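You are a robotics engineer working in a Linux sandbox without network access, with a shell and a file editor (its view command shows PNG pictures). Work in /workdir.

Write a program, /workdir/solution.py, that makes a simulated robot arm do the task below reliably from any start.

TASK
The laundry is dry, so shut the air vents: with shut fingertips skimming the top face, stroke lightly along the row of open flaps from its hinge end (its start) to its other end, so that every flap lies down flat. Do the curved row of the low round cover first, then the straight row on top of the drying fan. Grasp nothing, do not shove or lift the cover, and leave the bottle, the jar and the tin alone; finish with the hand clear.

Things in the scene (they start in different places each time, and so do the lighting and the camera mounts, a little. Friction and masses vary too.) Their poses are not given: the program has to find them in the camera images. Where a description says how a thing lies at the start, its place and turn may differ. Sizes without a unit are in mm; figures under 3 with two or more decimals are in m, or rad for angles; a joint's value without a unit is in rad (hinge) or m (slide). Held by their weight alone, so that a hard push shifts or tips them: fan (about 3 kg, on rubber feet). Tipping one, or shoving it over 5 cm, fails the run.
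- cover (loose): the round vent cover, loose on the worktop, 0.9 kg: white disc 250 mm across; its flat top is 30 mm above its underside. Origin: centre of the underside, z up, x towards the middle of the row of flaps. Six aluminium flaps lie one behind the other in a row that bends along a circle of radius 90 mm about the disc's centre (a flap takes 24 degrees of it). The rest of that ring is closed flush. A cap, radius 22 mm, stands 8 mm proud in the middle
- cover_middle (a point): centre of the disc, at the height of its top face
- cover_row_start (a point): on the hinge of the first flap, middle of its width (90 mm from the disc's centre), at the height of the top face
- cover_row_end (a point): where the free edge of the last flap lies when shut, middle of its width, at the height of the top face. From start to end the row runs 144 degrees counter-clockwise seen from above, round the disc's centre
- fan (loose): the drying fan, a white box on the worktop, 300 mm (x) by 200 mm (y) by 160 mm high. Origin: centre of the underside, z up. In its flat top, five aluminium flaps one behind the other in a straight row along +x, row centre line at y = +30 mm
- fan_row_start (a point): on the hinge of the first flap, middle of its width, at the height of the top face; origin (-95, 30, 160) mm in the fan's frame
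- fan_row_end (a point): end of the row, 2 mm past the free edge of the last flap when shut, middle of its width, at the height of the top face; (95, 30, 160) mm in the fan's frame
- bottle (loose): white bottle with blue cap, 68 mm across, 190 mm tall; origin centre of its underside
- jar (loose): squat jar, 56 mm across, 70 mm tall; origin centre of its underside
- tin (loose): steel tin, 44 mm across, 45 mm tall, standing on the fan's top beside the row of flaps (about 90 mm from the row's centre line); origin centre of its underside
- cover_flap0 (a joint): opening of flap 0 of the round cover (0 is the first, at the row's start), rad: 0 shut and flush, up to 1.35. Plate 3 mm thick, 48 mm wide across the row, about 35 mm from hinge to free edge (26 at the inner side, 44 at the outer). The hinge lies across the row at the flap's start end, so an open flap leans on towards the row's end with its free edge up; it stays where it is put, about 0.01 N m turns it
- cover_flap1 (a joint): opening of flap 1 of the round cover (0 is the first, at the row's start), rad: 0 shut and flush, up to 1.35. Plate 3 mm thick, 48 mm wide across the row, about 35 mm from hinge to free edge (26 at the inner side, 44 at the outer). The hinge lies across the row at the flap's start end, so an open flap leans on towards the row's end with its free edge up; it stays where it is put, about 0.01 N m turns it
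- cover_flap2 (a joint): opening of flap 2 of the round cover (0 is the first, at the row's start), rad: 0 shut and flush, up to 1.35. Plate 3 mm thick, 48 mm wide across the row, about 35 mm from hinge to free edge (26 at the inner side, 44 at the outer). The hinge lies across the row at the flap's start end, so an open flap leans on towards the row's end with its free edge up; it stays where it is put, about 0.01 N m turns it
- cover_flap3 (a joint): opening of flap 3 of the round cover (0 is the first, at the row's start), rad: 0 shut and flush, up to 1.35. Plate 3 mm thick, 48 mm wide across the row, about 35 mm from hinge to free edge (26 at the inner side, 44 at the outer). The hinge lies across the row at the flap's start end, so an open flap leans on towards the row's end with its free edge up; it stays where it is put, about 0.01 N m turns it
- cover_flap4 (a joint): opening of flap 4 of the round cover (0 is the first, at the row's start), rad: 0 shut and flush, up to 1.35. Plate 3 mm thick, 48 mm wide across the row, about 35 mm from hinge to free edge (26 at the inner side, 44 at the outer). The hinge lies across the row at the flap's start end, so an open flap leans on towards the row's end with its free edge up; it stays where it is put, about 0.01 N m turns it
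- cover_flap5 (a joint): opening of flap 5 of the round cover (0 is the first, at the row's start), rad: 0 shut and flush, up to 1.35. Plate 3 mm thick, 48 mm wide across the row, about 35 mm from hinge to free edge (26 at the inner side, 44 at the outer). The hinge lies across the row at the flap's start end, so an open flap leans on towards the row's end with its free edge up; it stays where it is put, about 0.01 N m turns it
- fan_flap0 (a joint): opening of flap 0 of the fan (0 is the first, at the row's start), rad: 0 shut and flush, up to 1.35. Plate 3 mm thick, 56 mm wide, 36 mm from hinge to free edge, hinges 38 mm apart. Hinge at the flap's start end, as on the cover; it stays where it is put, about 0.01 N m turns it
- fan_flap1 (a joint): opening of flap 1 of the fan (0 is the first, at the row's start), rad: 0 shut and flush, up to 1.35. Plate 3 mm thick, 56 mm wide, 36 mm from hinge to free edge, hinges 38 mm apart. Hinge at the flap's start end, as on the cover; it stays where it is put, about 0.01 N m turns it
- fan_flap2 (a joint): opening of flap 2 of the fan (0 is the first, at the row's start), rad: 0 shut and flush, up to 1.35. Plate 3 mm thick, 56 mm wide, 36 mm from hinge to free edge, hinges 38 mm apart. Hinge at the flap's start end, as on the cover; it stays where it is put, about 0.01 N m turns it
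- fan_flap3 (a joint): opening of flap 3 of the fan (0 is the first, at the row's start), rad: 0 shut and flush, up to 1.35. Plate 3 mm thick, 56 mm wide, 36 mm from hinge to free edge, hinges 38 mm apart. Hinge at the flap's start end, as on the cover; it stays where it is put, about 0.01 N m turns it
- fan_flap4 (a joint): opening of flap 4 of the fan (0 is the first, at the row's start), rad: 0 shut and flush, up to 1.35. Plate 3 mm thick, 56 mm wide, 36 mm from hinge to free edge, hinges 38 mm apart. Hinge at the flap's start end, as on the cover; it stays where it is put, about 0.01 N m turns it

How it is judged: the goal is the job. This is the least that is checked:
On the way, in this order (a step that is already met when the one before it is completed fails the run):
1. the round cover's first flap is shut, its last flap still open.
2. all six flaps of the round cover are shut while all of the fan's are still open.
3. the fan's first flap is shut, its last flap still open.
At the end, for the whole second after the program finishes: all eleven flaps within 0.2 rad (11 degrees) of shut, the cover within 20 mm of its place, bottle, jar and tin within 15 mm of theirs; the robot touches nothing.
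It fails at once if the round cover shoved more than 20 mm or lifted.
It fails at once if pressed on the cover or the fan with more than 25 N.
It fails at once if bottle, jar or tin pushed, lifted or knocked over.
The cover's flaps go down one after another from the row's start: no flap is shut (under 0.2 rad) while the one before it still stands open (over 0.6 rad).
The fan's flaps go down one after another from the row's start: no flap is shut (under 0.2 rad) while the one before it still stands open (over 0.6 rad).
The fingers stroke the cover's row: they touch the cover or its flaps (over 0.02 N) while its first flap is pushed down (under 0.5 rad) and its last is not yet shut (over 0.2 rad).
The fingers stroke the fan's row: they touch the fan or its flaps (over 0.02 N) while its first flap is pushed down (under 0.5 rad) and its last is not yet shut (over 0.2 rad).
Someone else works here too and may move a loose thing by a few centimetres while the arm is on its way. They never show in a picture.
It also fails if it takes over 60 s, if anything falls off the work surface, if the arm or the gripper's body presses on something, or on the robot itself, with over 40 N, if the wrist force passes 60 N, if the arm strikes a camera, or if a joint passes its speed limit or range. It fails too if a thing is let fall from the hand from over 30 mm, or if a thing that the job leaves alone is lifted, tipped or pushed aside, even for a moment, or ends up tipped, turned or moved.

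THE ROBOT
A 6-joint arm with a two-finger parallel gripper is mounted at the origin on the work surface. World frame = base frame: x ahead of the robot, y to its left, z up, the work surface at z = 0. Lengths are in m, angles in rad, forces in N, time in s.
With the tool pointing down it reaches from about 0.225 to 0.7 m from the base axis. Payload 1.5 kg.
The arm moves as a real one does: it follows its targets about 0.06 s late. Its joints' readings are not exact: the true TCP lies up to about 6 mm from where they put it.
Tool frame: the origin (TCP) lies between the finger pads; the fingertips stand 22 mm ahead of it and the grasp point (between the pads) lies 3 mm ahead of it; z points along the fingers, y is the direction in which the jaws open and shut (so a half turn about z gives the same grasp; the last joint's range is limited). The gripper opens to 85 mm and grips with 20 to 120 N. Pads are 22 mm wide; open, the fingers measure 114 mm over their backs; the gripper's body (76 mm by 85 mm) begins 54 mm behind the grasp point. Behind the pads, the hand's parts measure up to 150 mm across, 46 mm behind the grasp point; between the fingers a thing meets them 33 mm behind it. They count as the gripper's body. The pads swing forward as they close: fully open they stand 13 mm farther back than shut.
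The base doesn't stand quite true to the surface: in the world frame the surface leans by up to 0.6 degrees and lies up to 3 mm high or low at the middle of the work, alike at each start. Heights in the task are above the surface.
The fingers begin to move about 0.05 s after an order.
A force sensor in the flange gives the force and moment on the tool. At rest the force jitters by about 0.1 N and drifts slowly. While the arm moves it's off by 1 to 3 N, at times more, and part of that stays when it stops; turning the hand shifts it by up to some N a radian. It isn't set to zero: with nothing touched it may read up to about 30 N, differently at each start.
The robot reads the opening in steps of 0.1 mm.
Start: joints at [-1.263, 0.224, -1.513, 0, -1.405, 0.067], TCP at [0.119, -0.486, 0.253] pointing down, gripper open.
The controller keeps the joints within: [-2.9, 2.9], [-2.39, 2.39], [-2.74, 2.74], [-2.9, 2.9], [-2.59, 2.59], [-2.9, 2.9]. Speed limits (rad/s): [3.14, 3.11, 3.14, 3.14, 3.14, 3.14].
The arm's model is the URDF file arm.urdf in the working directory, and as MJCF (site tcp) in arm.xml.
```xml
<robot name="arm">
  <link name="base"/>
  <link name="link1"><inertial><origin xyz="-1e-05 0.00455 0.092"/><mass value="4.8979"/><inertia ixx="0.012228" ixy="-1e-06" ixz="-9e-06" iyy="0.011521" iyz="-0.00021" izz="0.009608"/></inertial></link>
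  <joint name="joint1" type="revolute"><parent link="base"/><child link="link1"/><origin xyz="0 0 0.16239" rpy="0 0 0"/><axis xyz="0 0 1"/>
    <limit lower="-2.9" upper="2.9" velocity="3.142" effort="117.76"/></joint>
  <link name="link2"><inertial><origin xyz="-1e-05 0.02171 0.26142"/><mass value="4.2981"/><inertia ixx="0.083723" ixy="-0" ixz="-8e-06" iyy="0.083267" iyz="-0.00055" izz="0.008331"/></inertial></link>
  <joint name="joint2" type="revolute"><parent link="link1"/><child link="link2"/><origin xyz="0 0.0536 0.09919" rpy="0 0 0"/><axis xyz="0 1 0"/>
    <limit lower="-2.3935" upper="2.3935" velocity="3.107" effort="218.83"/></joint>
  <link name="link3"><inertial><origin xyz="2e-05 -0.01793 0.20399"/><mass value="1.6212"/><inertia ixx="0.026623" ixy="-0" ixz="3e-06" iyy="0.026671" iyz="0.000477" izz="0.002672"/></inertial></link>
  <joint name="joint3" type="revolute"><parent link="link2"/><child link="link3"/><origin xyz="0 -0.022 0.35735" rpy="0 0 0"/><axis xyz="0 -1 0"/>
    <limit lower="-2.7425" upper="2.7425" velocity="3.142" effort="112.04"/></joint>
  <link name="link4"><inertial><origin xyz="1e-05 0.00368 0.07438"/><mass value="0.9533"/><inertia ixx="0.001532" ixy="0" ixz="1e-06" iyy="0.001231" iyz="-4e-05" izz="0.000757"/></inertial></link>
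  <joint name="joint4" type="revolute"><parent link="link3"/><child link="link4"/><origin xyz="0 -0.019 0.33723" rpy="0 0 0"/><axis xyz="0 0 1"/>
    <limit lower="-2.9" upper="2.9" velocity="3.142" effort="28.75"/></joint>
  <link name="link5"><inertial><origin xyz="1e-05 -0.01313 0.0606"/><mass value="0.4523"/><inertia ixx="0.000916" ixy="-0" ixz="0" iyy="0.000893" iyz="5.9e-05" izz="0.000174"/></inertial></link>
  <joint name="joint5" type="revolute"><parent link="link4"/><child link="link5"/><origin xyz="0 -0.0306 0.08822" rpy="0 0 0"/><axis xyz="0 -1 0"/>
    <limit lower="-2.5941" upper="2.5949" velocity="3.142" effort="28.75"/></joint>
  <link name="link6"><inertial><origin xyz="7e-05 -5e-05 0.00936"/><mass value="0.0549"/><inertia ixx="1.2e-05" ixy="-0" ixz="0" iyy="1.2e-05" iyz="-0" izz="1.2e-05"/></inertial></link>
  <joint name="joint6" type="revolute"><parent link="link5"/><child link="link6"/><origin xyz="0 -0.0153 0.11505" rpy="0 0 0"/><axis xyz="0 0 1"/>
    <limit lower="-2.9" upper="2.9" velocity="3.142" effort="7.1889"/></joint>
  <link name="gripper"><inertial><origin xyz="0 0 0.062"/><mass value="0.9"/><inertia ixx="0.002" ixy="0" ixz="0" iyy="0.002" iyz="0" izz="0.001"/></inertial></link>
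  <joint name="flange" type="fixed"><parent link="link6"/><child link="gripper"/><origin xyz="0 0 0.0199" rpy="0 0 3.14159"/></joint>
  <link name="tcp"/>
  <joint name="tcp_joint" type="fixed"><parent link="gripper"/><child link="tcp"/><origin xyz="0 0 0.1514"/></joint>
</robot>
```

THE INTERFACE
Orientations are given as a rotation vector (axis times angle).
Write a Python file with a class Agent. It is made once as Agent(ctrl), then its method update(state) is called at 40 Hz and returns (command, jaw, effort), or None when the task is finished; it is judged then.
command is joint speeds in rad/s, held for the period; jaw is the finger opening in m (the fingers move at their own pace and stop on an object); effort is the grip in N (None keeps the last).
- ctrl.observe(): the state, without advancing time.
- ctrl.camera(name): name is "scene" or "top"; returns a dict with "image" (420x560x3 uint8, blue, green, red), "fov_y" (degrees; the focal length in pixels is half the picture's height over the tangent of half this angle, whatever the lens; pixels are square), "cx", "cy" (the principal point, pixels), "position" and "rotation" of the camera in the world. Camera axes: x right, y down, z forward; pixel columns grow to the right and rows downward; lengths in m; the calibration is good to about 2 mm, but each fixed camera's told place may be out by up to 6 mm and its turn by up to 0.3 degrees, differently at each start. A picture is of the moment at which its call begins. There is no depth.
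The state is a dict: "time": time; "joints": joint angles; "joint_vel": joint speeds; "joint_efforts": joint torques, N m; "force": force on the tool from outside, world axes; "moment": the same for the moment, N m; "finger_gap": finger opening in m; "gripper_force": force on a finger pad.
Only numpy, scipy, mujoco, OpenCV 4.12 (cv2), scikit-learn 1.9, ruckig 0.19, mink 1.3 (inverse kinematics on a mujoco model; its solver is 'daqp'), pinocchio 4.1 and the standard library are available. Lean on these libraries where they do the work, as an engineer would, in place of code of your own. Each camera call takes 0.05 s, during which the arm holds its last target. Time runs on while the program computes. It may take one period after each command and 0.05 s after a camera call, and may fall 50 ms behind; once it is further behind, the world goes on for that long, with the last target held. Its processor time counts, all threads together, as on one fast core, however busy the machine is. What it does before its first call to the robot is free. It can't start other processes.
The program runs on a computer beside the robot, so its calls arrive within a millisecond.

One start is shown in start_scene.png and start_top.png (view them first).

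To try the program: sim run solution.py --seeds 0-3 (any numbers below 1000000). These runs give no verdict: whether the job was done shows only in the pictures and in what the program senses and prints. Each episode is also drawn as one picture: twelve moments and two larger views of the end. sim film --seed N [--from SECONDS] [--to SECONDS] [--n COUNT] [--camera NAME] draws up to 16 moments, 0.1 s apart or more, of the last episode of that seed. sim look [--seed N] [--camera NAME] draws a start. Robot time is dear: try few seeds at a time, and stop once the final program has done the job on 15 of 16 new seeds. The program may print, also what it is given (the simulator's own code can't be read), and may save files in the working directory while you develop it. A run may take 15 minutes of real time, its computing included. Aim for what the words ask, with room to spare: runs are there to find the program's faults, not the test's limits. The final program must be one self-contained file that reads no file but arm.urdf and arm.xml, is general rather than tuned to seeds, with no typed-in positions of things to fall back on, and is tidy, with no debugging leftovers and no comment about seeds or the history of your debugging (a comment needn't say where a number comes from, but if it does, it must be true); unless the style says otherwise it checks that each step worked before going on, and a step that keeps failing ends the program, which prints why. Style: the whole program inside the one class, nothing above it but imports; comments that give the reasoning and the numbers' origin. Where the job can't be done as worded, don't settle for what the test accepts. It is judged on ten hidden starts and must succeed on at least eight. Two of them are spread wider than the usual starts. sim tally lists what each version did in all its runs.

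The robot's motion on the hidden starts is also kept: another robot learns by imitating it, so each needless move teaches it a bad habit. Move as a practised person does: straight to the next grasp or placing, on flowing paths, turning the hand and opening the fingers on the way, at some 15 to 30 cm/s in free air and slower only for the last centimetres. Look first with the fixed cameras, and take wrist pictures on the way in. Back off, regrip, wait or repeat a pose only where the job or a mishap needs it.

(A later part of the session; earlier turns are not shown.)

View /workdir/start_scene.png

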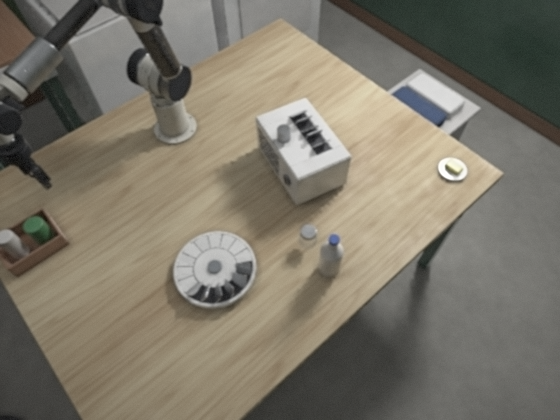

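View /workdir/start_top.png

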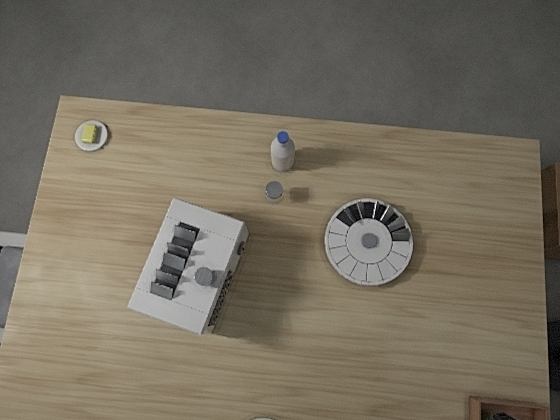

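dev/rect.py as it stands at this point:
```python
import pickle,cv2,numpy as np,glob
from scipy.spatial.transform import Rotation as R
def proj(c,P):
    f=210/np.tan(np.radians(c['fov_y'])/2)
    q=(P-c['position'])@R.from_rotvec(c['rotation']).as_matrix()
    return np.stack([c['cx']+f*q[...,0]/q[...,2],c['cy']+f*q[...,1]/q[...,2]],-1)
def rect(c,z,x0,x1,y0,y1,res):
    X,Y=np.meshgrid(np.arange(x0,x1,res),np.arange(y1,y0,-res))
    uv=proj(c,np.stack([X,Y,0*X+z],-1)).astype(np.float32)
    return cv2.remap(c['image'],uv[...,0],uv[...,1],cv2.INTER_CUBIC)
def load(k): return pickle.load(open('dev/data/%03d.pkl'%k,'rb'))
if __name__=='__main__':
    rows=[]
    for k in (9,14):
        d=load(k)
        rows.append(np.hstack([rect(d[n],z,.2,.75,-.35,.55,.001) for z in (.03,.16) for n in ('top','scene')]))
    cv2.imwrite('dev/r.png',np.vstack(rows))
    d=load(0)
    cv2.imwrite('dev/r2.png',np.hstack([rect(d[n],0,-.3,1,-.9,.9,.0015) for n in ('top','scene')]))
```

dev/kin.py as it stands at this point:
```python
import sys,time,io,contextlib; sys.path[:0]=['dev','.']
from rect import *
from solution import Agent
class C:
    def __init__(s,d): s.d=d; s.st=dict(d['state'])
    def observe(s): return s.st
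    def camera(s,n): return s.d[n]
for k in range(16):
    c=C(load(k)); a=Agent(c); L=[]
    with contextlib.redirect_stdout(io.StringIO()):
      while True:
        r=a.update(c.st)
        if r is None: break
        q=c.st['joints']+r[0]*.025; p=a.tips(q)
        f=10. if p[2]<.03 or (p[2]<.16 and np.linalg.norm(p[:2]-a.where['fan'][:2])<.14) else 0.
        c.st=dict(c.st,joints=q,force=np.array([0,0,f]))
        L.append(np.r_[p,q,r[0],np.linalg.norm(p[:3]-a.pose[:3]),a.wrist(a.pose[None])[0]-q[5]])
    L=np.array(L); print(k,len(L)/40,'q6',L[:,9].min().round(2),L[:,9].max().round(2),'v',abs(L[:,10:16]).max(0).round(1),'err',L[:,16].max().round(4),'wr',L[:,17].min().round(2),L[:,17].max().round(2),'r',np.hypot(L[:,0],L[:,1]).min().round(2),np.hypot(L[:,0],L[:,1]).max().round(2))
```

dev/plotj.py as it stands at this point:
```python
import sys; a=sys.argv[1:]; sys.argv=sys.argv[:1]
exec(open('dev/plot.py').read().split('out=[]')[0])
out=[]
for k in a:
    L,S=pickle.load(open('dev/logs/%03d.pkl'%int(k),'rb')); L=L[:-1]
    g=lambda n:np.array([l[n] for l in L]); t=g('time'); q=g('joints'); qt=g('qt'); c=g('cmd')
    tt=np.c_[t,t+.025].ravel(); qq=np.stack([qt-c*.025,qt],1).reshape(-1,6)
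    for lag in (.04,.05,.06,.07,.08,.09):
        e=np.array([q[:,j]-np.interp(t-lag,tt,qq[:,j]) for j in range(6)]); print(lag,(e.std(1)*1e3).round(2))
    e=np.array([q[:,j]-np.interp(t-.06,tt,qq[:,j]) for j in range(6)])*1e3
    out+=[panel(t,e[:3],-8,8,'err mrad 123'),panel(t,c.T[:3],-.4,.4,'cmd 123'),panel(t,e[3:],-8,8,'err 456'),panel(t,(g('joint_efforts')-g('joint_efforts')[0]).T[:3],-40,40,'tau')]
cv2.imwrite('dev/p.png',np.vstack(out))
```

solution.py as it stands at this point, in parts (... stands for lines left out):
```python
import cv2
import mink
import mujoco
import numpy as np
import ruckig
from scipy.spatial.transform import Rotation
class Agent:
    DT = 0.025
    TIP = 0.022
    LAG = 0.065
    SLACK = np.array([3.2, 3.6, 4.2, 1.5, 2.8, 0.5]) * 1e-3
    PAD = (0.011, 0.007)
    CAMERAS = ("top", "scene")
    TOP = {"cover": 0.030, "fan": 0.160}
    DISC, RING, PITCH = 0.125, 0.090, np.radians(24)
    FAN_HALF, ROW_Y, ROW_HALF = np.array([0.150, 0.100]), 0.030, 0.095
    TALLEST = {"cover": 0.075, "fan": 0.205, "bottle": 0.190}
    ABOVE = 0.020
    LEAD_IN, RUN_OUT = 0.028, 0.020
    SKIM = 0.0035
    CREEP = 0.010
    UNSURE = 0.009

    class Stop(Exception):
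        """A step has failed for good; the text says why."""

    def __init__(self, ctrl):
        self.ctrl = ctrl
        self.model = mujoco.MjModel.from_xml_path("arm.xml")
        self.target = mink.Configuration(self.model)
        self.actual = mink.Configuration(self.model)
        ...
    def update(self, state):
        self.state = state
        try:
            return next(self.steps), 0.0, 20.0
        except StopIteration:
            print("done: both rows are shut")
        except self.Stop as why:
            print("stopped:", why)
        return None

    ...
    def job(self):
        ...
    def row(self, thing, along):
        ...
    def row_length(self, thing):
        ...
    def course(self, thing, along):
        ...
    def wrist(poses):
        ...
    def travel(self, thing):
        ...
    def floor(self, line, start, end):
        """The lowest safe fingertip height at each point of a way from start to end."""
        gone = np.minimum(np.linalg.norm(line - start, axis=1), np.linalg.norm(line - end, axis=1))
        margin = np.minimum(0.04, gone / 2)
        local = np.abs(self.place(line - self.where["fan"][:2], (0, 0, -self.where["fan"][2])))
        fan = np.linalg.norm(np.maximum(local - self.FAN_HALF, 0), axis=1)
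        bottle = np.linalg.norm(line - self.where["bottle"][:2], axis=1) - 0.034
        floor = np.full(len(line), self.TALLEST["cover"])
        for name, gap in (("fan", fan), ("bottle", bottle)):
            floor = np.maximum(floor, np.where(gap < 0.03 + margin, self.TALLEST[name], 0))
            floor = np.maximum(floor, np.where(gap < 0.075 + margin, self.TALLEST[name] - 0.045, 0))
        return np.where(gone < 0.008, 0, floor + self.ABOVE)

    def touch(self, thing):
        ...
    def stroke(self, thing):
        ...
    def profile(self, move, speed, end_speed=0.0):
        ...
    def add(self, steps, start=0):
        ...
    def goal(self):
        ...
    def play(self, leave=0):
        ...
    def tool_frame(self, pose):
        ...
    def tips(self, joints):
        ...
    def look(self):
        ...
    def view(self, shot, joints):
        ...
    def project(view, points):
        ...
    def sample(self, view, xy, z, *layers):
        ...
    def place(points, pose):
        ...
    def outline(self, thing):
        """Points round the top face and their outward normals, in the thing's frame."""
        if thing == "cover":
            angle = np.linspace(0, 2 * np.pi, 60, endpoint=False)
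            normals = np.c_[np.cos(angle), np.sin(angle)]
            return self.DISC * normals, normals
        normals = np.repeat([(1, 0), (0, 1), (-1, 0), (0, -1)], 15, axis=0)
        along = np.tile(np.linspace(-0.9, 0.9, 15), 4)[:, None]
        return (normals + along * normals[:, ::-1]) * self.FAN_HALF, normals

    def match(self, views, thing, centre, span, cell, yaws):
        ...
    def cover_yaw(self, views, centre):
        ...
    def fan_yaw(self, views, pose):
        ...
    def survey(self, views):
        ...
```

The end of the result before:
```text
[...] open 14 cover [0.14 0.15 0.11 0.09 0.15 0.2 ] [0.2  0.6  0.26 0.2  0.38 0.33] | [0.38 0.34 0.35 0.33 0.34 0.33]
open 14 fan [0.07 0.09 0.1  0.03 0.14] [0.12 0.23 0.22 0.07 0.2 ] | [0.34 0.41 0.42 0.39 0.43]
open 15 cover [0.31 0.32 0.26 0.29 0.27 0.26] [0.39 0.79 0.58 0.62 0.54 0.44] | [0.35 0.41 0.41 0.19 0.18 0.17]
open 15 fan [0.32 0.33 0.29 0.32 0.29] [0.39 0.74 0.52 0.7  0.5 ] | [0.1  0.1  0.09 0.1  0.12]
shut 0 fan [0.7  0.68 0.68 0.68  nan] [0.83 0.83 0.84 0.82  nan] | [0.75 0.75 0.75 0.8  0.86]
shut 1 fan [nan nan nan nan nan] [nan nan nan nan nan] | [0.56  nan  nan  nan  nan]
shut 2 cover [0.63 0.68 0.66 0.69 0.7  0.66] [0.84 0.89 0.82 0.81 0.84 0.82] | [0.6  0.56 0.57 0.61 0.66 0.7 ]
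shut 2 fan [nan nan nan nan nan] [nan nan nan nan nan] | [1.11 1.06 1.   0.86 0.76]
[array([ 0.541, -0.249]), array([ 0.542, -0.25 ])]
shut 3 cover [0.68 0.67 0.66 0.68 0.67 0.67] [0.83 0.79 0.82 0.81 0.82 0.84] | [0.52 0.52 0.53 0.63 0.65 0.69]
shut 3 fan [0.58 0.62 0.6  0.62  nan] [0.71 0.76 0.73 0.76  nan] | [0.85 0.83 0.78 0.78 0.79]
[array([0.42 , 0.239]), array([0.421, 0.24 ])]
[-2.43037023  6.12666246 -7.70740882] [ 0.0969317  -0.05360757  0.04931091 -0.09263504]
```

```bash
cd /workdir; cat > solution.py <<'E'
import cv2
import mink
import mujoco
import numpy as np
import ruckig
from scipy.ndimage import uniform_filter1d
from scipy.spatial.transform import Rotation


class Agent:
    """Strokes shut the flaps of the round cover, then those of the fan.

    The fixed cameras give each thing's place and turn, to a few millimetres. That is
    ample across a flap but not in height, so the fingertips feel for the top face just
    before the first hinge, rise a little and skim along the row.

    A hand pose is (x, y, z, heading): the shut fingertips, and the direction of the
    jaw axis. A thing's pose is (x, y, yaw).
    """

    DT = 0.025  # the control period
    TRIES = 3  # for each step

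    # The things, from the task's description.
    TOP = {"cover": 0.030, "fan": 0.160}
    FLAPS = {"cover": 6, "fan": 5}
    DISC, RING, PITCH = 0.125, 0.090, np.radians(24)
    FAN_HALF, ROW_Y = np.array([0.150, 0.100]), 0.030
    ROW_LENGTH = {"cover": 6 * PITCH * RING, "fan": 0.190}
    BOTTLE_HEIGHT, BOTTLE_RADIUS = 0.190, 0.034
    # 20 mm over the cover's open flaps (and so over the jar), and over the tin on the fan.
    HOVER = {"cover": 0.095, "fan": 0.225}

    # The robot.
    TIP = 0.022  # fingertips ahead of the TCP
    PAD = (0.011, 0.007)  # half the width and about half the thickness of the shut fingertips
    LAG = 0.065  # of the joints behind their targets, measured
    # A reversing joint sticks until its target has gone on by twice this (rad), measured.
    SLACK = np.array([3.2, 3.6, 4.2, 1.5, 2.8, 0.5]) * 1e-3
    # Rise of the surface per metre of x and y, measured by touch; the same at each start.
    LEAN = np.array([0.006, -0.0077])

    # The stroke. Fingertips 3 mm over the face leave a 35 mm flap at 0.09 rad. They must
    # not rub on the face itself: the pads grip well enough to drag the cover along.
    SKIM = 0.003
    # Before the first hinge and past the row's end: half a fingertip, plus the errors of
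    # camera and arm. The lead-in also has room for the fingers' sloping backs.
    LEAD_IN, RUN_OUT = 0.028, 0.020
    UNSURE = 0.007  # doubt about a face's height before it has been felt
    CRUISE, CLIMB, CLOSE_IN, STROKE = 0.25, 0.17, 0.08, 0.08  # speeds
    CREEP = 0.010  # meeting a face at this speed gives about 10 N of the 25 N allowed

    class Stop(Exception):
        """A step has failed for good; the text says why."""

    def __init__(self, ctrl):
        self.ctrl = ctrl
        model = mujoco.MjModel.from_xml_path("arm.xml")
        self.wanted, self.actual = mink.Configuration(model), mink.Configuration(model)
        self.task = mink.FrameTask("tcp", "site", position_cost=1.0, orientation_cost=0.1, lm_damping=1e-3)
        self.limits = [mink.ConfigurationLimit(model, min_distance_from_limits=0.03),
                       mink.VelocityLimit(model, {f"joint{i}": 2.4 for i in range(1, 7)})]
        self.state = ctrl.observe()
        self.wanted.update(self.state["joints"])
        self.pose = self.hand()  # the pose last commanded
        self.plan = np.zeros((0, 4))  # its changes in the periods to come
        self.history, self.forces = [], []
        self.trim, self.slack = np.zeros(6), np.zeros(6)
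        self.where = {}
        self.camera_shift = {"top": np.zeros(3), "scene": np.zeros(3)}
        self.commands = self.run()

    def update(self, state):
        self.state = state
        self.forces = self.forces[-15:] + [np.array(state["force"])]
        command = next(self.commands, None)
        return None if command is None else (command, 0.0, 20.0)  # the fingers shut on the way

    # ---------------------------------------------------------------- the job

    def run(self):
        try:
            self.survey()
            yield from self.shut_cover()
            yield from self.shut_fan()
            print("done: both rows are shut")
        except self.Stop as why:
            print("stopped:", why)
            self.halt()
            self.add(self.profile([0, 0, max(self.HOVER["fan"] - self.pose[2], 0), 0], self.CLIMB))
            yield from self.play()

    def shut_cover(self):
        """Ends just over the fan, from where the arm hides nothing of the cover."""
        for _ in range(self.TRIES):
            yield from self.approach("cover")
            if (yield from self.touch("cover")) and (yield from self.stroke("cover")):
                views = yield from self.approach("fan")
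                if self.looks_shut(views, "cover"):
                    return
        raise self.Stop("the cover's flaps would not shut")

    def shut_fan(self):
        for attempt in range(self.TRIES):
            if attempt:
                yield from self.approach("fan")
            if (yield from self.touch("fan")) and (yield from self.stroke("fan")):
                yield from self.withdraw()
                if self.looks_shut([self.look("top"), self.look("scene")], "fan"):
                    return
        raise self.Stop("the fan's flaps would not shut")

    def approach(self, thing):
        """Bring the fingertips just over the face before the first hinge; returns the last views.

        Someone may move the thing meanwhile, so it is looked at again while the fingertips
        still clear its flaps, and once more at the bottom. A picture holds the arm up, so
        the first of these looks uses one camera only, unless that leaves doubt.
        """
        for _ in range(self.TRIES + 1):
            end = self.course(thing, [-self.LEAD_IN])[0] + (0, 0, self.UNSURE, 0)
            self.plan_way(end, self.HOVER[thing])
            heights = self.pose[2] + np.cumsum(self.plan[:, 2])
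            yield from self.play(leave=np.argmax(heights[::-1] > self.HOVER[thing] - 0.002))
            views = [self.look("scene")]
            if self.has_moved(thing, self.relocate(views, thing)):
                views.append(self.look("top"))
                if self.follow(views, thing):
                    continue
            yield from self.play()
            views = [self.look("top"), self.look("scene")]
            if not self.follow(views, thing):
                return views
        raise self.Stop(f"the {thing} does not stay in its place")

    def touch(self, thing):
        """Creep down until the face is felt, and start the rise to skimming height."""
        for count in range(int(2.5 * self.UNSURE / self.CREEP / self.DT)):
            # The sensor has no true zero; at this speed it wanders by some 0.5 N.
            self.free_force = np.median(self.forces[-8:-1], axis=0)[2]
            if self.forces[-1][2] - self.free_force > (2.0 if count > 6 else 3.5):
                self.add(np.array([[0, 0, self.hand()[2] - self.pose[2], 0]]))
                self.add(self.profile([0, 0, self.SKIM, 0], self.CLOSE_IN))
                yield from self.play(leave=3)
                return True
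            self.add(np.array([[0, 0, -self.CREEP * self.DT, 0]]))
            yield from self.play()
        print(f"felt no top face on the {thing}")
        return False

    def stroke(self, thing):
        """Skim along the row; true if the fingertips got through, low enough to shut it."""
        length = self.LEAD_IN + self.ROW_LENGTH[thing] + self.RUN_OUT
        along = np.cumsum(np.r_[0, self.profile([length, 0, 0, 0], self.STROKE)[:, 0]]) - self.LEAD_IN
        self.add(np.diff(self.course(thing, along), axis=0))
        face = self.goal()[2] - self.SKIM - self.LEAN @ self.goal()[:2]
        eased, gaps = 0.0, []
        while len(self.plan) > 8:  # the last 0.2 s blend into the next move
            yield from self.play(leave=len(self.plan) - 1)
            if np.linalg.norm(self.forces[-1] - np.median(self.forces, axis=0)) > 12:  # a flap takes 3 N
                print(f"the fingers caught on the {thing}")
                self.halt()
                return False
            # A lasting upward force means that the pads rub on the face: ease off.
            if min(force[2] for force in self.forces[-3:]) > self.free_force + 2.0 and eased < 0.002:
                self.add(np.array([[0, 0, 0.0003, 0]]))
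                eased += 0.0003
            hand = self.hand()
            gaps.append(hand[2] - self.LEAN @ hand[:2] - face)
        # Each flap ends as low as the lowest pass over it; 6 mm would leave it at 0.17 rad.
        gap = max(part.mean() for part in np.array_split(np.array(gaps[20:]), self.FLAPS[thing]))
        print(f"stroked the {thing}'s row at most {gap * 1e3:.1f} mm over its face")
        return gap < 0.006

    def withdraw(self):
        """Lift off the fan and draw back towards the base until the top camera sees the row."""
        end = self.goal()
        nearest = np.linalg.norm(self.row("fan", [0, self.ROW_LENGTH["fan"]])[:, :2], axis=1).min()
        end[:2] *= max(nearest - 0.12, 0.28) / np.linalg.norm(end[:2])
        end[2] = self.HOVER["fan"] + 0.01
        self.plan_way(end)
        yield from self.play()

    # ---------------------------------------------------------------- paths

    def row(self, thing, along):
        """Hand poses on the top face, `along` metres from the first hinge, heading along the row."""
        pose, along = self.where[thing], np.asarray(along, float)
        if thing == "cover":
            angle = (along - self.ROW_LENGTH[thing] / 2) / self.RING
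            local, heading = self.RING * np.c_[np.cos(angle), np.sin(angle)], angle + np.pi / 2
        else:
            heading = np.zeros_like(along)
            local = np.c_[along - self.ROW_LENGTH[thing] / 2, heading + self.ROW_Y]
        xy = self.place(local, pose)
        return np.c_[xy, self.TOP[thing] + (xy - (0.5, 0)) @ self.LEAN, heading + pose[2]]

    def course(self, thing, along):
        """As row(), with the nearest half turn of the hand that the last joint allows.

        With its wide side along the row the hand stays within the cover's rim, clear of
        whatever stands beside it, and well away from the tin.
        """
        whole = self.row(thing, np.linspace(-self.LEAD_IN, self.ROW_LENGTH[thing] + self.RUN_OUT, 12))
        turn = self.goal()[3] - whole[0, 3]
        halves = np.pi * (np.round(turn / np.pi) + np.arange(-2, 3))
        excess = np.maximum(np.abs(self.wrist(whole) - halves[:, None]).max(axis=1) - 2.8, 0)
        poses = self.row(thing, along)
        poses[:, 3] += halves[np.argmin(20 * excess + np.abs(halves - turn))]
        wrist = self.wrist(poses)
        poses[:, 3] += wrist - np.clip(wrist, -2.8, 2.8)  # at the joint's limit the hand stops turning
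        return poses

    @staticmethod
    def wrist(poses):
        """The last joint's angle. By the model the tool lies 33.3 mm beside the arm's plane."""
        x, y, _, heading = poses.T
        return np.arctan2(y, x) + np.arcsin(0.0333 / np.hypot(x, y)) - heading - np.pi / 2

    def plan_way(self, end, hover=None):
        """Plan a rise, a straight crossing and, if `hover` is given, a descent that is slow
        below that height. They overlap in time as much as the things on the way allow."""
        start = self.goal()
        across = self.profile((end - start) * (1, 1, 0, 1), self.CRUISE)
        floor = self.floor(start[:2] + np.cumsum(across[:, :2], axis=0), start[:2], end[:2])
        ticks = np.arange(len(across))
        height = max(floor.max(), start[2], hover or end[2])
        rise = self.profile([0, 0, height - start[2], 0], self.CLIMB)
        risen = np.searchsorted(start[2] + np.cumsum(rise[:, 2]), floor - 0.002)
        begin = max(len(self.plan) - 8, 0)
        cross = begin + (risen - ticks).max(initial=0)
        self.add(rise, begin)
        self.add(across, cross)
        if hover is None:
            return
        options = []
        for speed in np.linspace(self.CLOSE_IN, self.CLIMB, 4):
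            if height - hover > 0.02:
                fall = np.r_[self.profile([0, 0, hover - height, 0], speed, 0, self.CLOSE_IN),
                             self.profile([0, 0, end[2] - hover, 0], self.CLOSE_IN, self.CLOSE_IN, self.CREEP)]
            else:
                fall = self.profile([0, 0, end[2] - height, 0], self.CLOSE_IN, 0, self.CREEP)
            clear = np.searchsorted(-height - np.cumsum(fall[:, 2]), 0.002 - floor)
            drop = (ticks - clear)[floor > 0].max(initial=0)
            drop = max(drop, begin + len(rise) - 8 - cross)
            options.append((drop + len(fall) + 50 * speed, drop, fall))  # the gentlest that loses no time
        _, drop, fall = min(options, key=lambda option: option[0])
        self.add(fall, cross + drop)

    def floor(self, line, start, end):
        """The lowest safe fingertip height at each point of a way from start to end."""
        gone = np.minimum(np.linalg.norm(line - start, axis=1), np.linalg.norm(line - end, axis=1))
        margin = np.minimum(gone / 2, 0.05)  # for a thing that is moved while the hand is on its way
        local = self.place(line - self.where["fan"][:2], (0, 0, -self.where["fan"][2]))
        to_fan = np.linalg.norm(np.maximum(np.abs(local) - self.FAN_HALF, 0), axis=1)
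        to_bottle = np.linalg.norm(line - self.where["bottle"], axis=1) - self.BOTTLE_RADIUS
        floor = np.full(len(line), self.HOVER["cover"])
        for gap, over in ((to_fan, self.HOVER["fan"]), (to_bottle, self.BOTTLE_HEIGHT + 0.02)):
            # The fingers are slim for 45 mm; above that the hand is up to 150 mm across.
            for radius, above_tips in ((0.035, 0.0), (0.075, 0.045)):
                floor = np.maximum(floor, np.where(gap < radius + margin, over - above_tips, 0))
        return np.where(gone < 0.008, 0, floor)  # straight above either end there is room

    def profile(self, move, speed, start_speed=0.0, end_speed=0.0):
        """A straight, jerk-limited move as one change of pose per period."""
        move = np.asarray(move, float)
        length = max(np.linalg.norm(move[:3]), abs(move[3]) * speed / 1.6, 1e-6)  # turns at 1.6 rad/s at most
        ask, path = ruckig.InputParameter(1), ruckig.Trajectory(1)
        ask.current_position, ask.current_velocity = [0.0], [start_speed]
        ask.target_position, ask.target_velocity = [length], [end_speed]
        ask.max_velocity, ask.max_acceleration, ask.max_jerk = [speed], [0.7], [4.0]
        ruckig.Ruckig(1).calculate(ask, path)
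        times = np.linspace(0, path.duration, int(path.duration / self.DT) + 2)
        return np.outer(np.diff([path.at_time(t)[0][0] for t in times]) / length, move)

    def add(self, steps, start=0):
        """Lay steps over the plan, so that moves which overlap in time blend into one curve."""
        self.plan = np.pad(self.plan, ((0, max(start + len(steps) - len(self.plan), 0)), (0, 0)))
        self.plan[start:start + len(steps)] += steps

    def halt(self):
        self.plan = self.plan[:0]

    def goal(self):
        return self.pose + self.plan.sum(axis=0)

    # ---------------------------------------------------------------- the arm

    def play(self, leave=0):
        """Yield the joint speeds for the plan until `leave` periods of it remain."""
        while len(self.plan) > leave:
            self.pose, self.plan = self.pose + self.plan[0], self.plan[1:]
            self.task.set_target(self.tool_frame(self.pose))
            before = self.wanted.q
            speeds = mink.solve_ik(self.wanted, [self.task], self.DT, "daqp", damping=1e-6, limits=self.limits)
            self.wanted.integrate_inplace(speeds, self.DT)
            yield speeds + self.correction(before, speeds)

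    def correction(self, before, speeds):
        """Joint friction alone puts the fingertips up to 4 mm off, more than the skimming gap.
        So take up the slack as a joint reverses, and trim away the error that remains."""
        state = self.ctrl.observe()
        now = state["time"]
        self.history = self.history[-10:] + [np.r_[now, before], np.r_[now + self.DT, self.wanted.q]]
        times, *joints = np.array(self.history).T
        error = [np.interp(now - self.LAG, times, joint) for joint in joints] - state["joints"]
        trim = np.clip(self.trim + 4.0 * self.DT * error, -0.01, 0.01)  # 4 /s: well damped with this lag
        slack = np.clip(self.slack + 8.0 * self.DT * speeds, -self.SLACK, self.SLACK)  # within 1 mrad
        change = trim - self.trim + slack - self.slack
        self.trim, self.slack = trim, slack
        return change / self.DT

    def tool_frame(self, pose):
        """The TCP's frame for a hand pose: pointing down, but leaning out at the end of the reach."""
        x, y, z, heading = pose
        reach = np.hypot(x, y)
        # By the model the wrist is 0.31 over the fingertips and the shoulder 0.26 over the
        # surface; 0.745 between the two, of 0.783 at full stretch, keeps the elbow bent.
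        stretch = np.hypot(reach, z + 0.31 - 0.26) - 0.745
        tilt = 0.01 * np.logaddexp(0, stretch / 0.01) / 0.31
        c, s = np.cos(heading), np.sin(heading)
        down = np.array([[-s, c, 0], [c, s, 0], [0, 0, -1]])
        turn = Rotation.from_rotvec(tilt / reach * np.array([y, -x, 0])).as_matrix() @ down
        return mink.SE3.from_rotation_and_translation(mink.SO3.from_matrix(turn), pose[:3] - self.tip_offset(turn))

    def tip_offset(self, turn):
        """From the TCP to the fingertips, at the height of their lowest corner."""
        return self.TIP * turn[:, 2] - (0, 0, np.abs(turn[2, :2]) @ self.PAD)

    def hand(self):
        """The hand's pose by the joints' readings."""
        joints = self.state["joints"]
        self.actual.update(joints)
        tcp = self.actual.data.site("tcp")
        return np.r_[tcp.xpos + self.tip_offset(tcp.xmat.reshape(3, 3)), joints[0] - joints[5] - np.pi / 2]

    # ---------------------------------------------------------------- pictures

    def look(self, name):
        """A picture as three layers: light, warmth (red against blue: about 0.13 on the wood
        and 0 on the white tops, in sun or shade) and free (not hidden by the arm)."""
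        self.actual.update(self.ctrl.observe()["joints"])
        shot = self.ctrl.camera(name)
        blue, green, red = cv2.split(shot["image"].astype(np.float32))
        view = {"name": name, "position": shot["position"] + self.camera_shift[name],
                "turn": Rotation.from_rotvec(shot["rotation"]).as_matrix(), "centre": (shot["cx"], shot["cy"]),
                "focal": len(green) / 2 / np.tan(np.radians(shot["fov_y"]) / 2),
                "light": green, "warmth": (red - blue) / (red + blue + 20), "free": np.ones_like(green)}
        data = self.actual.data
        tcp, (_, side, axis) = data.site("tcp").xpos, data.site("tcp").xmat.reshape(3, 3).T
        shoulder, elbow, wrist = (data.body(link).xpos for link in ("link2", "link3", "link5"))
        knuckles = tcp - 0.05 * axis
        limbs = ((shoulder, elbow, 0.08), (elbow, wrist, 0.075), (wrist, knuckles - 0.02 * axis, 0.06),
                 (knuckles - 0.04 * side, knuckles + 0.04 * side, 0.035), (knuckles, tcp + 0.01 * axis, 0.025))
        for a, b, radius in limbs:
            points = np.linspace(a, b, 12)
            depths = (points - view["position"]) @ view["turn"][:, 2]
            for pixel, depth in zip(self.project(view, points).round().astype(int).tolist(), depths):
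                cv2.circle(view["free"], pixel, int(view["focal"] * radius / depth) + 2, 0, -1)
        return view

    @staticmethod
    def project(view, points):
        seen = (points - view["position"]) @ view["turn"]
        return view["focal"] * seen[..., :2] / seen[..., 2:] + view["centre"]

    def sample(self, view, xy, z, *layers):
        """A view's layers at a grid of points in the level plane at height z."""
        pixels = self.project(view, np.dstack([xy, np.full(xy.shape[:2], z)])).astype(np.float32)
        return [cv2.remap(view[layer], pixels, None, cv2.INTER_LINEAR) for layer in layers]

    @staticmethod
    def place(points, pose):
        c, s = np.cos(pose[2]), np.sin(pose[2])
        return points @ np.array([[c, s], [-s, c]]) + pose[:2]

    def survey(self):
        """Find the cover, the fan and the bottle anywhere in the arm's reach."""
        views = [self.look("top"), self.look("scene")]
        found = {}
        for thing, yaws in (("cover", [0.0]), ("fan", np.radians(np.arange(0, 180, 6)))):
            rough, _ = self.match(views, thing, (0.48, 0.0), (0.3, 0.55), 0.008, yaws)
            if thing == "fan":
                yaws = rough[2] + np.radians(np.arange(-5, 6))
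            fits = [self.match([view], thing, rough, (0.024, 0.024), 0.002, yaws) for view in views]
            if any(pose is None for pose, _ in fits) or fits[0][1] < 0.35:
                raise self.Stop(f"cannot find the {thing}")
            found[thing] = np.array([pose for pose, _ in fits])
            self.where[thing] = found[thing].mean(axis=0)
        # Each camera's told place is a little out: move both to where they agree.
        for i, view in enumerate(views):
            shift = np.mean([self.where[thing][:2] - poses[i, :2] for thing, poses in found.items()], axis=0)
            self.camera_shift[view["name"]][:2] = shift
            view["position"][:2] += shift
        self.where["cover"][2] = self.cover_yaw(views, self.where["cover"][:2])
        self.where["fan"][2] = self.fan_yaw(views, self.where["fan"])
        # The bottle's cap is the bluest spot that both cameras see at its height.
        grid = np.dstack(np.meshgrid(np.arange(0.15, 0.95, 0.005), np.arange(-0.7, 0.7, 0.005)))
        warmth = cv2.blur(sum(self.sample(view, grid, self.BOTTLE_HEIGHT, "warmth")[0] for view in views), (5, 5))
        self.where["bottle"] = grid[np.unravel_index(warmth.argmin(), warmth.shape)]

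    def outline(self, thing):
        """Points round the top face and their outward normals, in the thing's frame."""
        if thing == "cover":
            angle = np.linspace(0, 2 * np.pi, 60, endpoint=False)
            normals = np.c_[np.cos(angle), np.sin(angle)]
            return self.DISC * normals, normals
        normals = np.repeat([(1, 0), (0, 1), (-1, 0), (0, -1)], 15, axis=0)
        along = np.tile(np.linspace(-0.9, 0.9, 15), 4)[:, None]
        return (normals + along * normals[:, ::-1]) * self.FAN_HALF, normals

    def match(self, views, thing, centre, span, cell, yaws):
        """Slide the top face's outline over the white-to-wood edges within `span` of `centre`.

        Returns the best pose and the edges' mean strength along the outline's visible part
        (1 for a perfect edge all round, 0 if too little of it is visible).
        """
        points, normals = self.outline(thing)
        pad, half = int(0.19 / cell), np.round(np.array(span) / cell).astype(int)  # 0.19: past the fan's corners
        axes = [centre[i] + cell * np.arange(-half[i] - pad, half[i] + pad + 1) for i in (0, 1)]
        grid = np.dstack(np.meshgrid(*axes, indexing="ij"))
        edges, visible = 0, 0
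        for view in views:
            warmth, free = self.sample(view, grid, self.TOP[thing], "warmth", "free")
            wood = np.clip((cv2.GaussianBlur(warmth, (0, 0), 0.8) - 0.03) / 0.06, 0, 1)
            # A step blurred over 1.5 cells has a slope of about a quarter.
            edges = edges + 4 * np.array(np.gradient(cv2.GaussianBlur(wood, (0, 0), 1.5))) * free
            visible = visible + free
        fits = []
        for yaw in yaws:
            cells = np.round(self.place(points, (0, 0, yaw)) / cell).astype(int) + pad
            score = np.zeros(2 * half + 1, np.float32)
            for (i, j), normal in zip(cells, self.place(normals, (0, 0, yaw)).astype(np.float32)):
                window = edges[:, i:i + score.shape[0], j:j + score.shape[1]]
                score += normal[0] * window[0] + normal[1] * window[1]
            peak = np.array(np.unravel_index(score.argmax(), score.shape))
            pose = np.r_[centre[:2] + cell * (peak - half), yaw]
            fits.append((score.max(), visible[tuple((cells + peak).T)].sum(), pose))
        score, count, pose = max(fits, key=lambda fit: fit[0])
        return pose, score / count if count > len(points) / 3 else 0.0

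    def cover_yaw(self, views, centre, expected=None):
        """The middle of the darkest 144 degrees of the ring, where the flaps are."""
        angle = np.radians(np.arange(360))
        grid = centre + np.linspace(0.073, 0.107, 12)[:, None, None] * np.c_[np.cos(angle), np.sin(angle)]
        dark = np.zeros(360)
        for view in views:
            light, free = self.sample(view, grid, self.TOP["cover"], "light", "free")
            if free.mean() > 0.3:
                # Positive on a flap and negative on white, so that a hidden part counts for neither.
                shade = np.clip(1 - light / np.percentile(light[free > 0.5], 80), 0, 0.4) - 0.18
                dark += (shade * free).mean(axis=0)
        score = uniform_filter1d(dark, 145, mode="wrap")
        if expected is None:
            return angle[score.argmax()]
        turn = (angle - expected + np.pi) % (2 * np.pi) - np.pi
        return expected + turn[np.argmax(score - 0.02 * np.abs(turn) - (np.abs(turn) > 0.5))]

    def fan_yaw(self, views, pose):
        """The outline leaves a half turn open; the darker side of the top is the row's side."""
        strip = np.dstack(np.meshgrid(np.linspace(-0.09, 0.09, 40), self.ROW_Y + np.linspace(-0.02, 0.02, 9)))
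        light = [sum(np.percentile(self.sample(view, self.place(way * strip, pose), self.TOP["fan"], "light"), 30)
                     for view in views) for way in (1, -1)]
        return pose[2] + np.pi * (light[1] < light[0])

    def relocate(self, views, thing):
        """The thing's pose, if it shows clearly within 8 cm and 20 degrees of the last one."""
        last = self.where[thing]
        yaws = [last[2]] if thing == "cover" else last[2] + np.radians(np.arange(-20, 21, 2))
        pose, strength = self.match(views, thing, last, (0.08, 0.08), 0.004, yaws)
        return pose if strength > 0.25 else None

    def has_moved(self, thing, pose):
        """Also true if that is unknown. Smaller changes are noise, and harmless on a 48 mm flap."""
        if pose is None:
            return True
        change = pose - self.where[thing]
        return np.hypot(*change[:2]) > 0.0085 or abs(change[2]) > np.radians(3)

    def follow(self, views, thing):
        """If the thing has been moved, note its new pose, drop the plan and return true."""
        pose = self.relocate(views, thing)
        if pose is None:
            raise self.Stop(f"lost sight of the {thing}")
        if not self.has_moved(thing, pose):
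            return False
        if thing == "cover":
            pose[2] = self.cover_yaw(views, pose[:2], pose[2])
        change = pose - self.where[thing]
        print(f"the {thing} has moved {np.hypot(*change[:2]) * 1e3:.0f} mm and {np.degrees(change[2]):.0f} degrees")
        self.where[thing] = pose
        self.halt()
        return True

    def looks_shut(self, views, thing):
        """True unless a flap still shows its dark slot. The last few degrees do not show in a
        picture; for those the stroke's height vouches."""
        pose = self.relocate(views, thing)
        if pose is None:
            raise self.Stop(f"lost sight of the {thing}")
        self.where[thing] = pose
        count = self.FLAPS[thing]
        row = self.row(thing, np.linspace(0, self.ROW_LENGTH[thing], 38 * count) + 0.002)  # about 1 mm apart
        left = np.c_[-np.sin(row[:, 3]), np.cos(row[:, 3])]
        flaps, beside = (row[:, :2] + np.linspace(*band, 9)[:, None, None] * left
                         for band in ((-0.013, 0.013), (0.038, 0.052)))
        seen, gaping = np.zeros(count, bool), np.zeros(count, bool)
        for view in views:
            light, free = self.sample(view, flaps, self.TOP[thing], "light", "free")
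            white = self.sample(view, beside, self.TOP[thing], "light")[0]  # in the same shade as the flap
            # Averaging over 6 mm washes out the seams between shut flaps.
            darkest = uniform_filter1d(light.mean(axis=0), 6).reshape(count, -1).min(axis=1)
            ratio = darkest / white.mean(axis=0).reshape(count, -1).mean(axis=1)
            in_view = free.min(axis=0).reshape(count, -1).min(axis=1) > 0.5
            # Measured from above: open flaps under 0.45 of white, shut ones over 0.55. From the
            # side shut ones are darker, so that view only judges what the top one cannot see.
            gaping |= in_view & ~seen & (ratio < (0.45 if view["name"] == "top" else 0.35))
            seen |= in_view
        print(f"{thing}: {seen.sum()} of {count} flaps in view, {gaping.sum()} open")
        return not gaping.any()
E
python3 - <<'E'
s=open('/workdir/solution.py').read()
s=s.replace("if any(pose is None for pose, _ in fits) or fits[0][1] < 0.35:","if fits[0][1] < 0.35:  # from above, a true fit has 0.6 or more")
open('/workdir/solution.py','w').write(s)
s=open('/workdir/dev/wrap.txt').read()
s=s.replace("s.tips(st['joints'])","s.hand()").replace("s.target.q","s.wanted.q")
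open('/workdir/dev/wrap.txt','w').write(s)
E
cat > dev/kin.py <<'E'
import sys,time,io,contextlib; sys.path[:0]=['dev','.']
from rect import *
from solution import Agent
exec(open('dev/plot.py').read().split('out=[]')[0])
class C:
    def __init__(s,d): s.d=d; s.st=dict(d['state'])
    def observe(s): return s.st
    def camera(s,n): return s.d[n]
class A(Agent):
    def correction(s,*a): return 0
    def looks_shut(s,v,t):
        s.ok=Agent.looks_shut(s,v,t); Agent.looks_shut(s,v[:1],t); return True
out=[]
for k in range(16):
    c=C(load(k)); a=A(c); L=[]; buf=io.StringIO()
    with contextlib.redirect_stdout(buf):
      while True:
        r=a.update(c.st)
        if r is None: break
        q=c.st['joints']+r[0]*.025; a.state=dict(joints=q); p=a.hand(); z=p[2]-(p[:2]-(.5,0))@a.LEAN
        f=10. if z<.03 or (z<.16 and np.linalg.norm(p[:2]-a.where['fan'][:2])<.14) else 0.
        c.st=dict(c.st,joints=q,force=np.array([0,0,f]))
        L.append(np.r_[p,q,r[0],np.linalg.norm(p[:3]-a.pose[:3])])
    L=np.array(L); print(k,len(L)/40,'q6',L[:,9].min().round(2),L[:,9].max().round(2),'v',abs(L[:,10:16]).max().round(1),'err',L[:,16].max().round(4),'r',np.hypot(L[:,0],L[:,1]).min().round(2),np.hypot(L[:,0],L[:,1]).max().round(2),[l[-30:] for l in buf.getvalue().split('\n') if 'stroked' not in l])
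    if k in (0,1,5,9,13,14):
        t=np.arange(len(L))/40; V=np.gradient(L[:,:3],.025,axis=0); out.append(panel(t,[np.linalg.norm(V,axis=1),L[:,2],np.hypot(V[:,0],V[:,1])],0,.4,str(k)))
cv2.imwrite('dev/p.png',np.vstack(out))
E
python3 dev/kin.py
```

View /workdir/dev/p.png

```text
0 16.675 q6 -2.75 1.31 v 1.0 err 0.0001 r 0.39 0.63 [': 6 of 6 flaps in view, 6 open', ': 6 of 6 flaps in view, 6 open', ': 5 of 5 flaps in view, 5 open', ': 5 of 5 flaps in view, 5 open', 'done: both rows are shut', '']
1 18.375 q6 -1.0 2.04 v 1.1 err 0.0001 r 0.35 0.7 [': 6 of 6 flaps in view, 6 open', ': 6 of 6 flaps in view, 6 open', ': 5 of 5 flaps in view, 5 open', ': 5 of 5 flaps in view, 5 open', 'done: both rows are shut', '']
2 17.0 q6 -2.62 0.58 v 1.0 err 0.0 r 0.41 0.75 [': 6 of 6 flaps in view, 6 open', ': 6 of 6 flaps in view, 6 open', ': 5 of 5 flaps in view, 4 open', ': 4 of 5 flaps in view, 4 open', 'done: both rows are shut', '']
3 17.0 q6 -2.61 1.08 v 1.0 err 0.0001 r 0.38 0.71 [': 6 of 6 flaps in view, 6 open', ': 6 of 6 flaps in view, 6 open', ': 5 of 5 flaps in view, 5 open', ': 3 of 5 flaps in view, 3 open', 'done: both rows are shut', '']
4 16.975 q6 -0.21 2.72 v 1.2 err 0.0001 r 0.28 0.65 [': 6 of 6 flaps in view, 6 open', ': 6 of 6 flaps in view, 6 open', ': 5 of 5 flaps in view, 4 open', ': 4 of 5 flaps in view, 4 open', 'done: both rows are shut', '']
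5 17.95 q6 -2.75 1.56 v 1.1 err 0.0001 r 0.26 0.66 [': 6 of 6 flaps in view, 6 open', ': 6 of 6 flaps in view, 6 open', ': 5 of 5 flaps in view, 5 open', ': 5 of 5 flaps in view, 5 open', 'done: both rows are shut', '']
6 17.875 q6 -1.6 1.75 v 1.1 err 0.0001 r 0.44 0.69 [': 6 of 6 flaps in view, 6 open', ': 6 of 6 flaps in view, 6 open', ': 5 of 5 flaps in view, 1 open', ': 0 of 5 flaps in view, 0 open', 'done: both rows are shut', '']
7 18.25 q6 -2.28 0.56 v 1.1 err 0.0001 r 0.35 0.71 [': 6 of 6 flaps in view, 6 open', ': 6 of 6 flaps in view, 6 open', ': 5 of 5 flaps in view, 2 open', ': 1 of 5 flaps in view, 1 open', 'done: both rows are shut', '']
8 18.6 q6 -1.5 1.86 v 1.1 err 0.0001 r 0.29 0.67 [': 6 of 6 flaps in view, 6 open', ': 6 of 6 flaps in view, 6 open', ': 5 of 5 flaps in view, 3 open', ': 3 of 5 flaps in view, 3 open', 'done: both rows are shut', '']
9 16.9 q6 -0.63 2.19 v 1.1 err 0.0001 r 0.44 0.67 [': 6 of 6 flaps in view, 6 open', ': 6 of 6 flaps in view, 6 open', ': 5 of 5 flaps in view, 5 open', ': 0 of 5 flaps in view, 0 open', 'done: both rows are shut', '']
10 15.225 q6 -0.49 2.36 v 1.7 err 0.0001 r 0.32 0.63 [': 6 of 6 flaps in view, 6 open', ': 6 of 6 flaps in view, 6 open', ': 5 of 5 flaps in view, 5 open', ': 5 of 5 flaps in view, 5 open', 'done: both rows are shut', '']
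11 17.425 q6 -2.56 0.75 v 1.0 err 0.0 r 0.3 0.66 [': 6 of 6 flaps in view, 6 open', ': 6 of 6 flaps in view, 6 open', ': 5 of 5 flaps in view, 5 open', ': 5 of 5 flaps in view, 5 open', 'done: both rows are shut', '']
12 16.275 q6 -2.8 0.09 v 1.0 err 0.0001 r 0.32 0.65 [': 6 of 6 flaps in view, 6 open', ': 6 of 6 flaps in view, 6 open', ': 5 of 5 flaps in view, 5 open', ': 5 of 5 flaps in view, 5 open', 'done: both rows are shut', '']
13 17.6 q6 -2.27 0.6 v 1.1 err 0.0001 r 0.38 0.74 [': 6 of 6 flaps in view, 6 open', ': 6 of 6 flaps in view, 6 open', ': 5 of 5 flaps in view, 4 open', ': 4 of 5 flaps in view, 4 open', 'done: both rows are shut', '']
14 18.325 q6 -1.22 2.11 v 1.0 err 0.0001 r 0.35 0.62 [': 6 of 6 flaps in view, 6 open', ': 6 of 6 flaps in view, 6 open', ': 5 of 5 flaps in view, 5 open', ': 5 of 5 flaps in view, 5 open', 'done: both rows are shut', '']
15 16.8 q6 -1.26 2.09 v 1.1 err 0.0001 r 0.41 0.58 [': 6 of 6 flaps in view, 6 open', ': 6 of 6 flaps in view, 6 open', ': 5 of 5 flaps in view, 5 open', ': 1 of 5 flaps in view, 1 open', 'done: both rows are shut', '']
```

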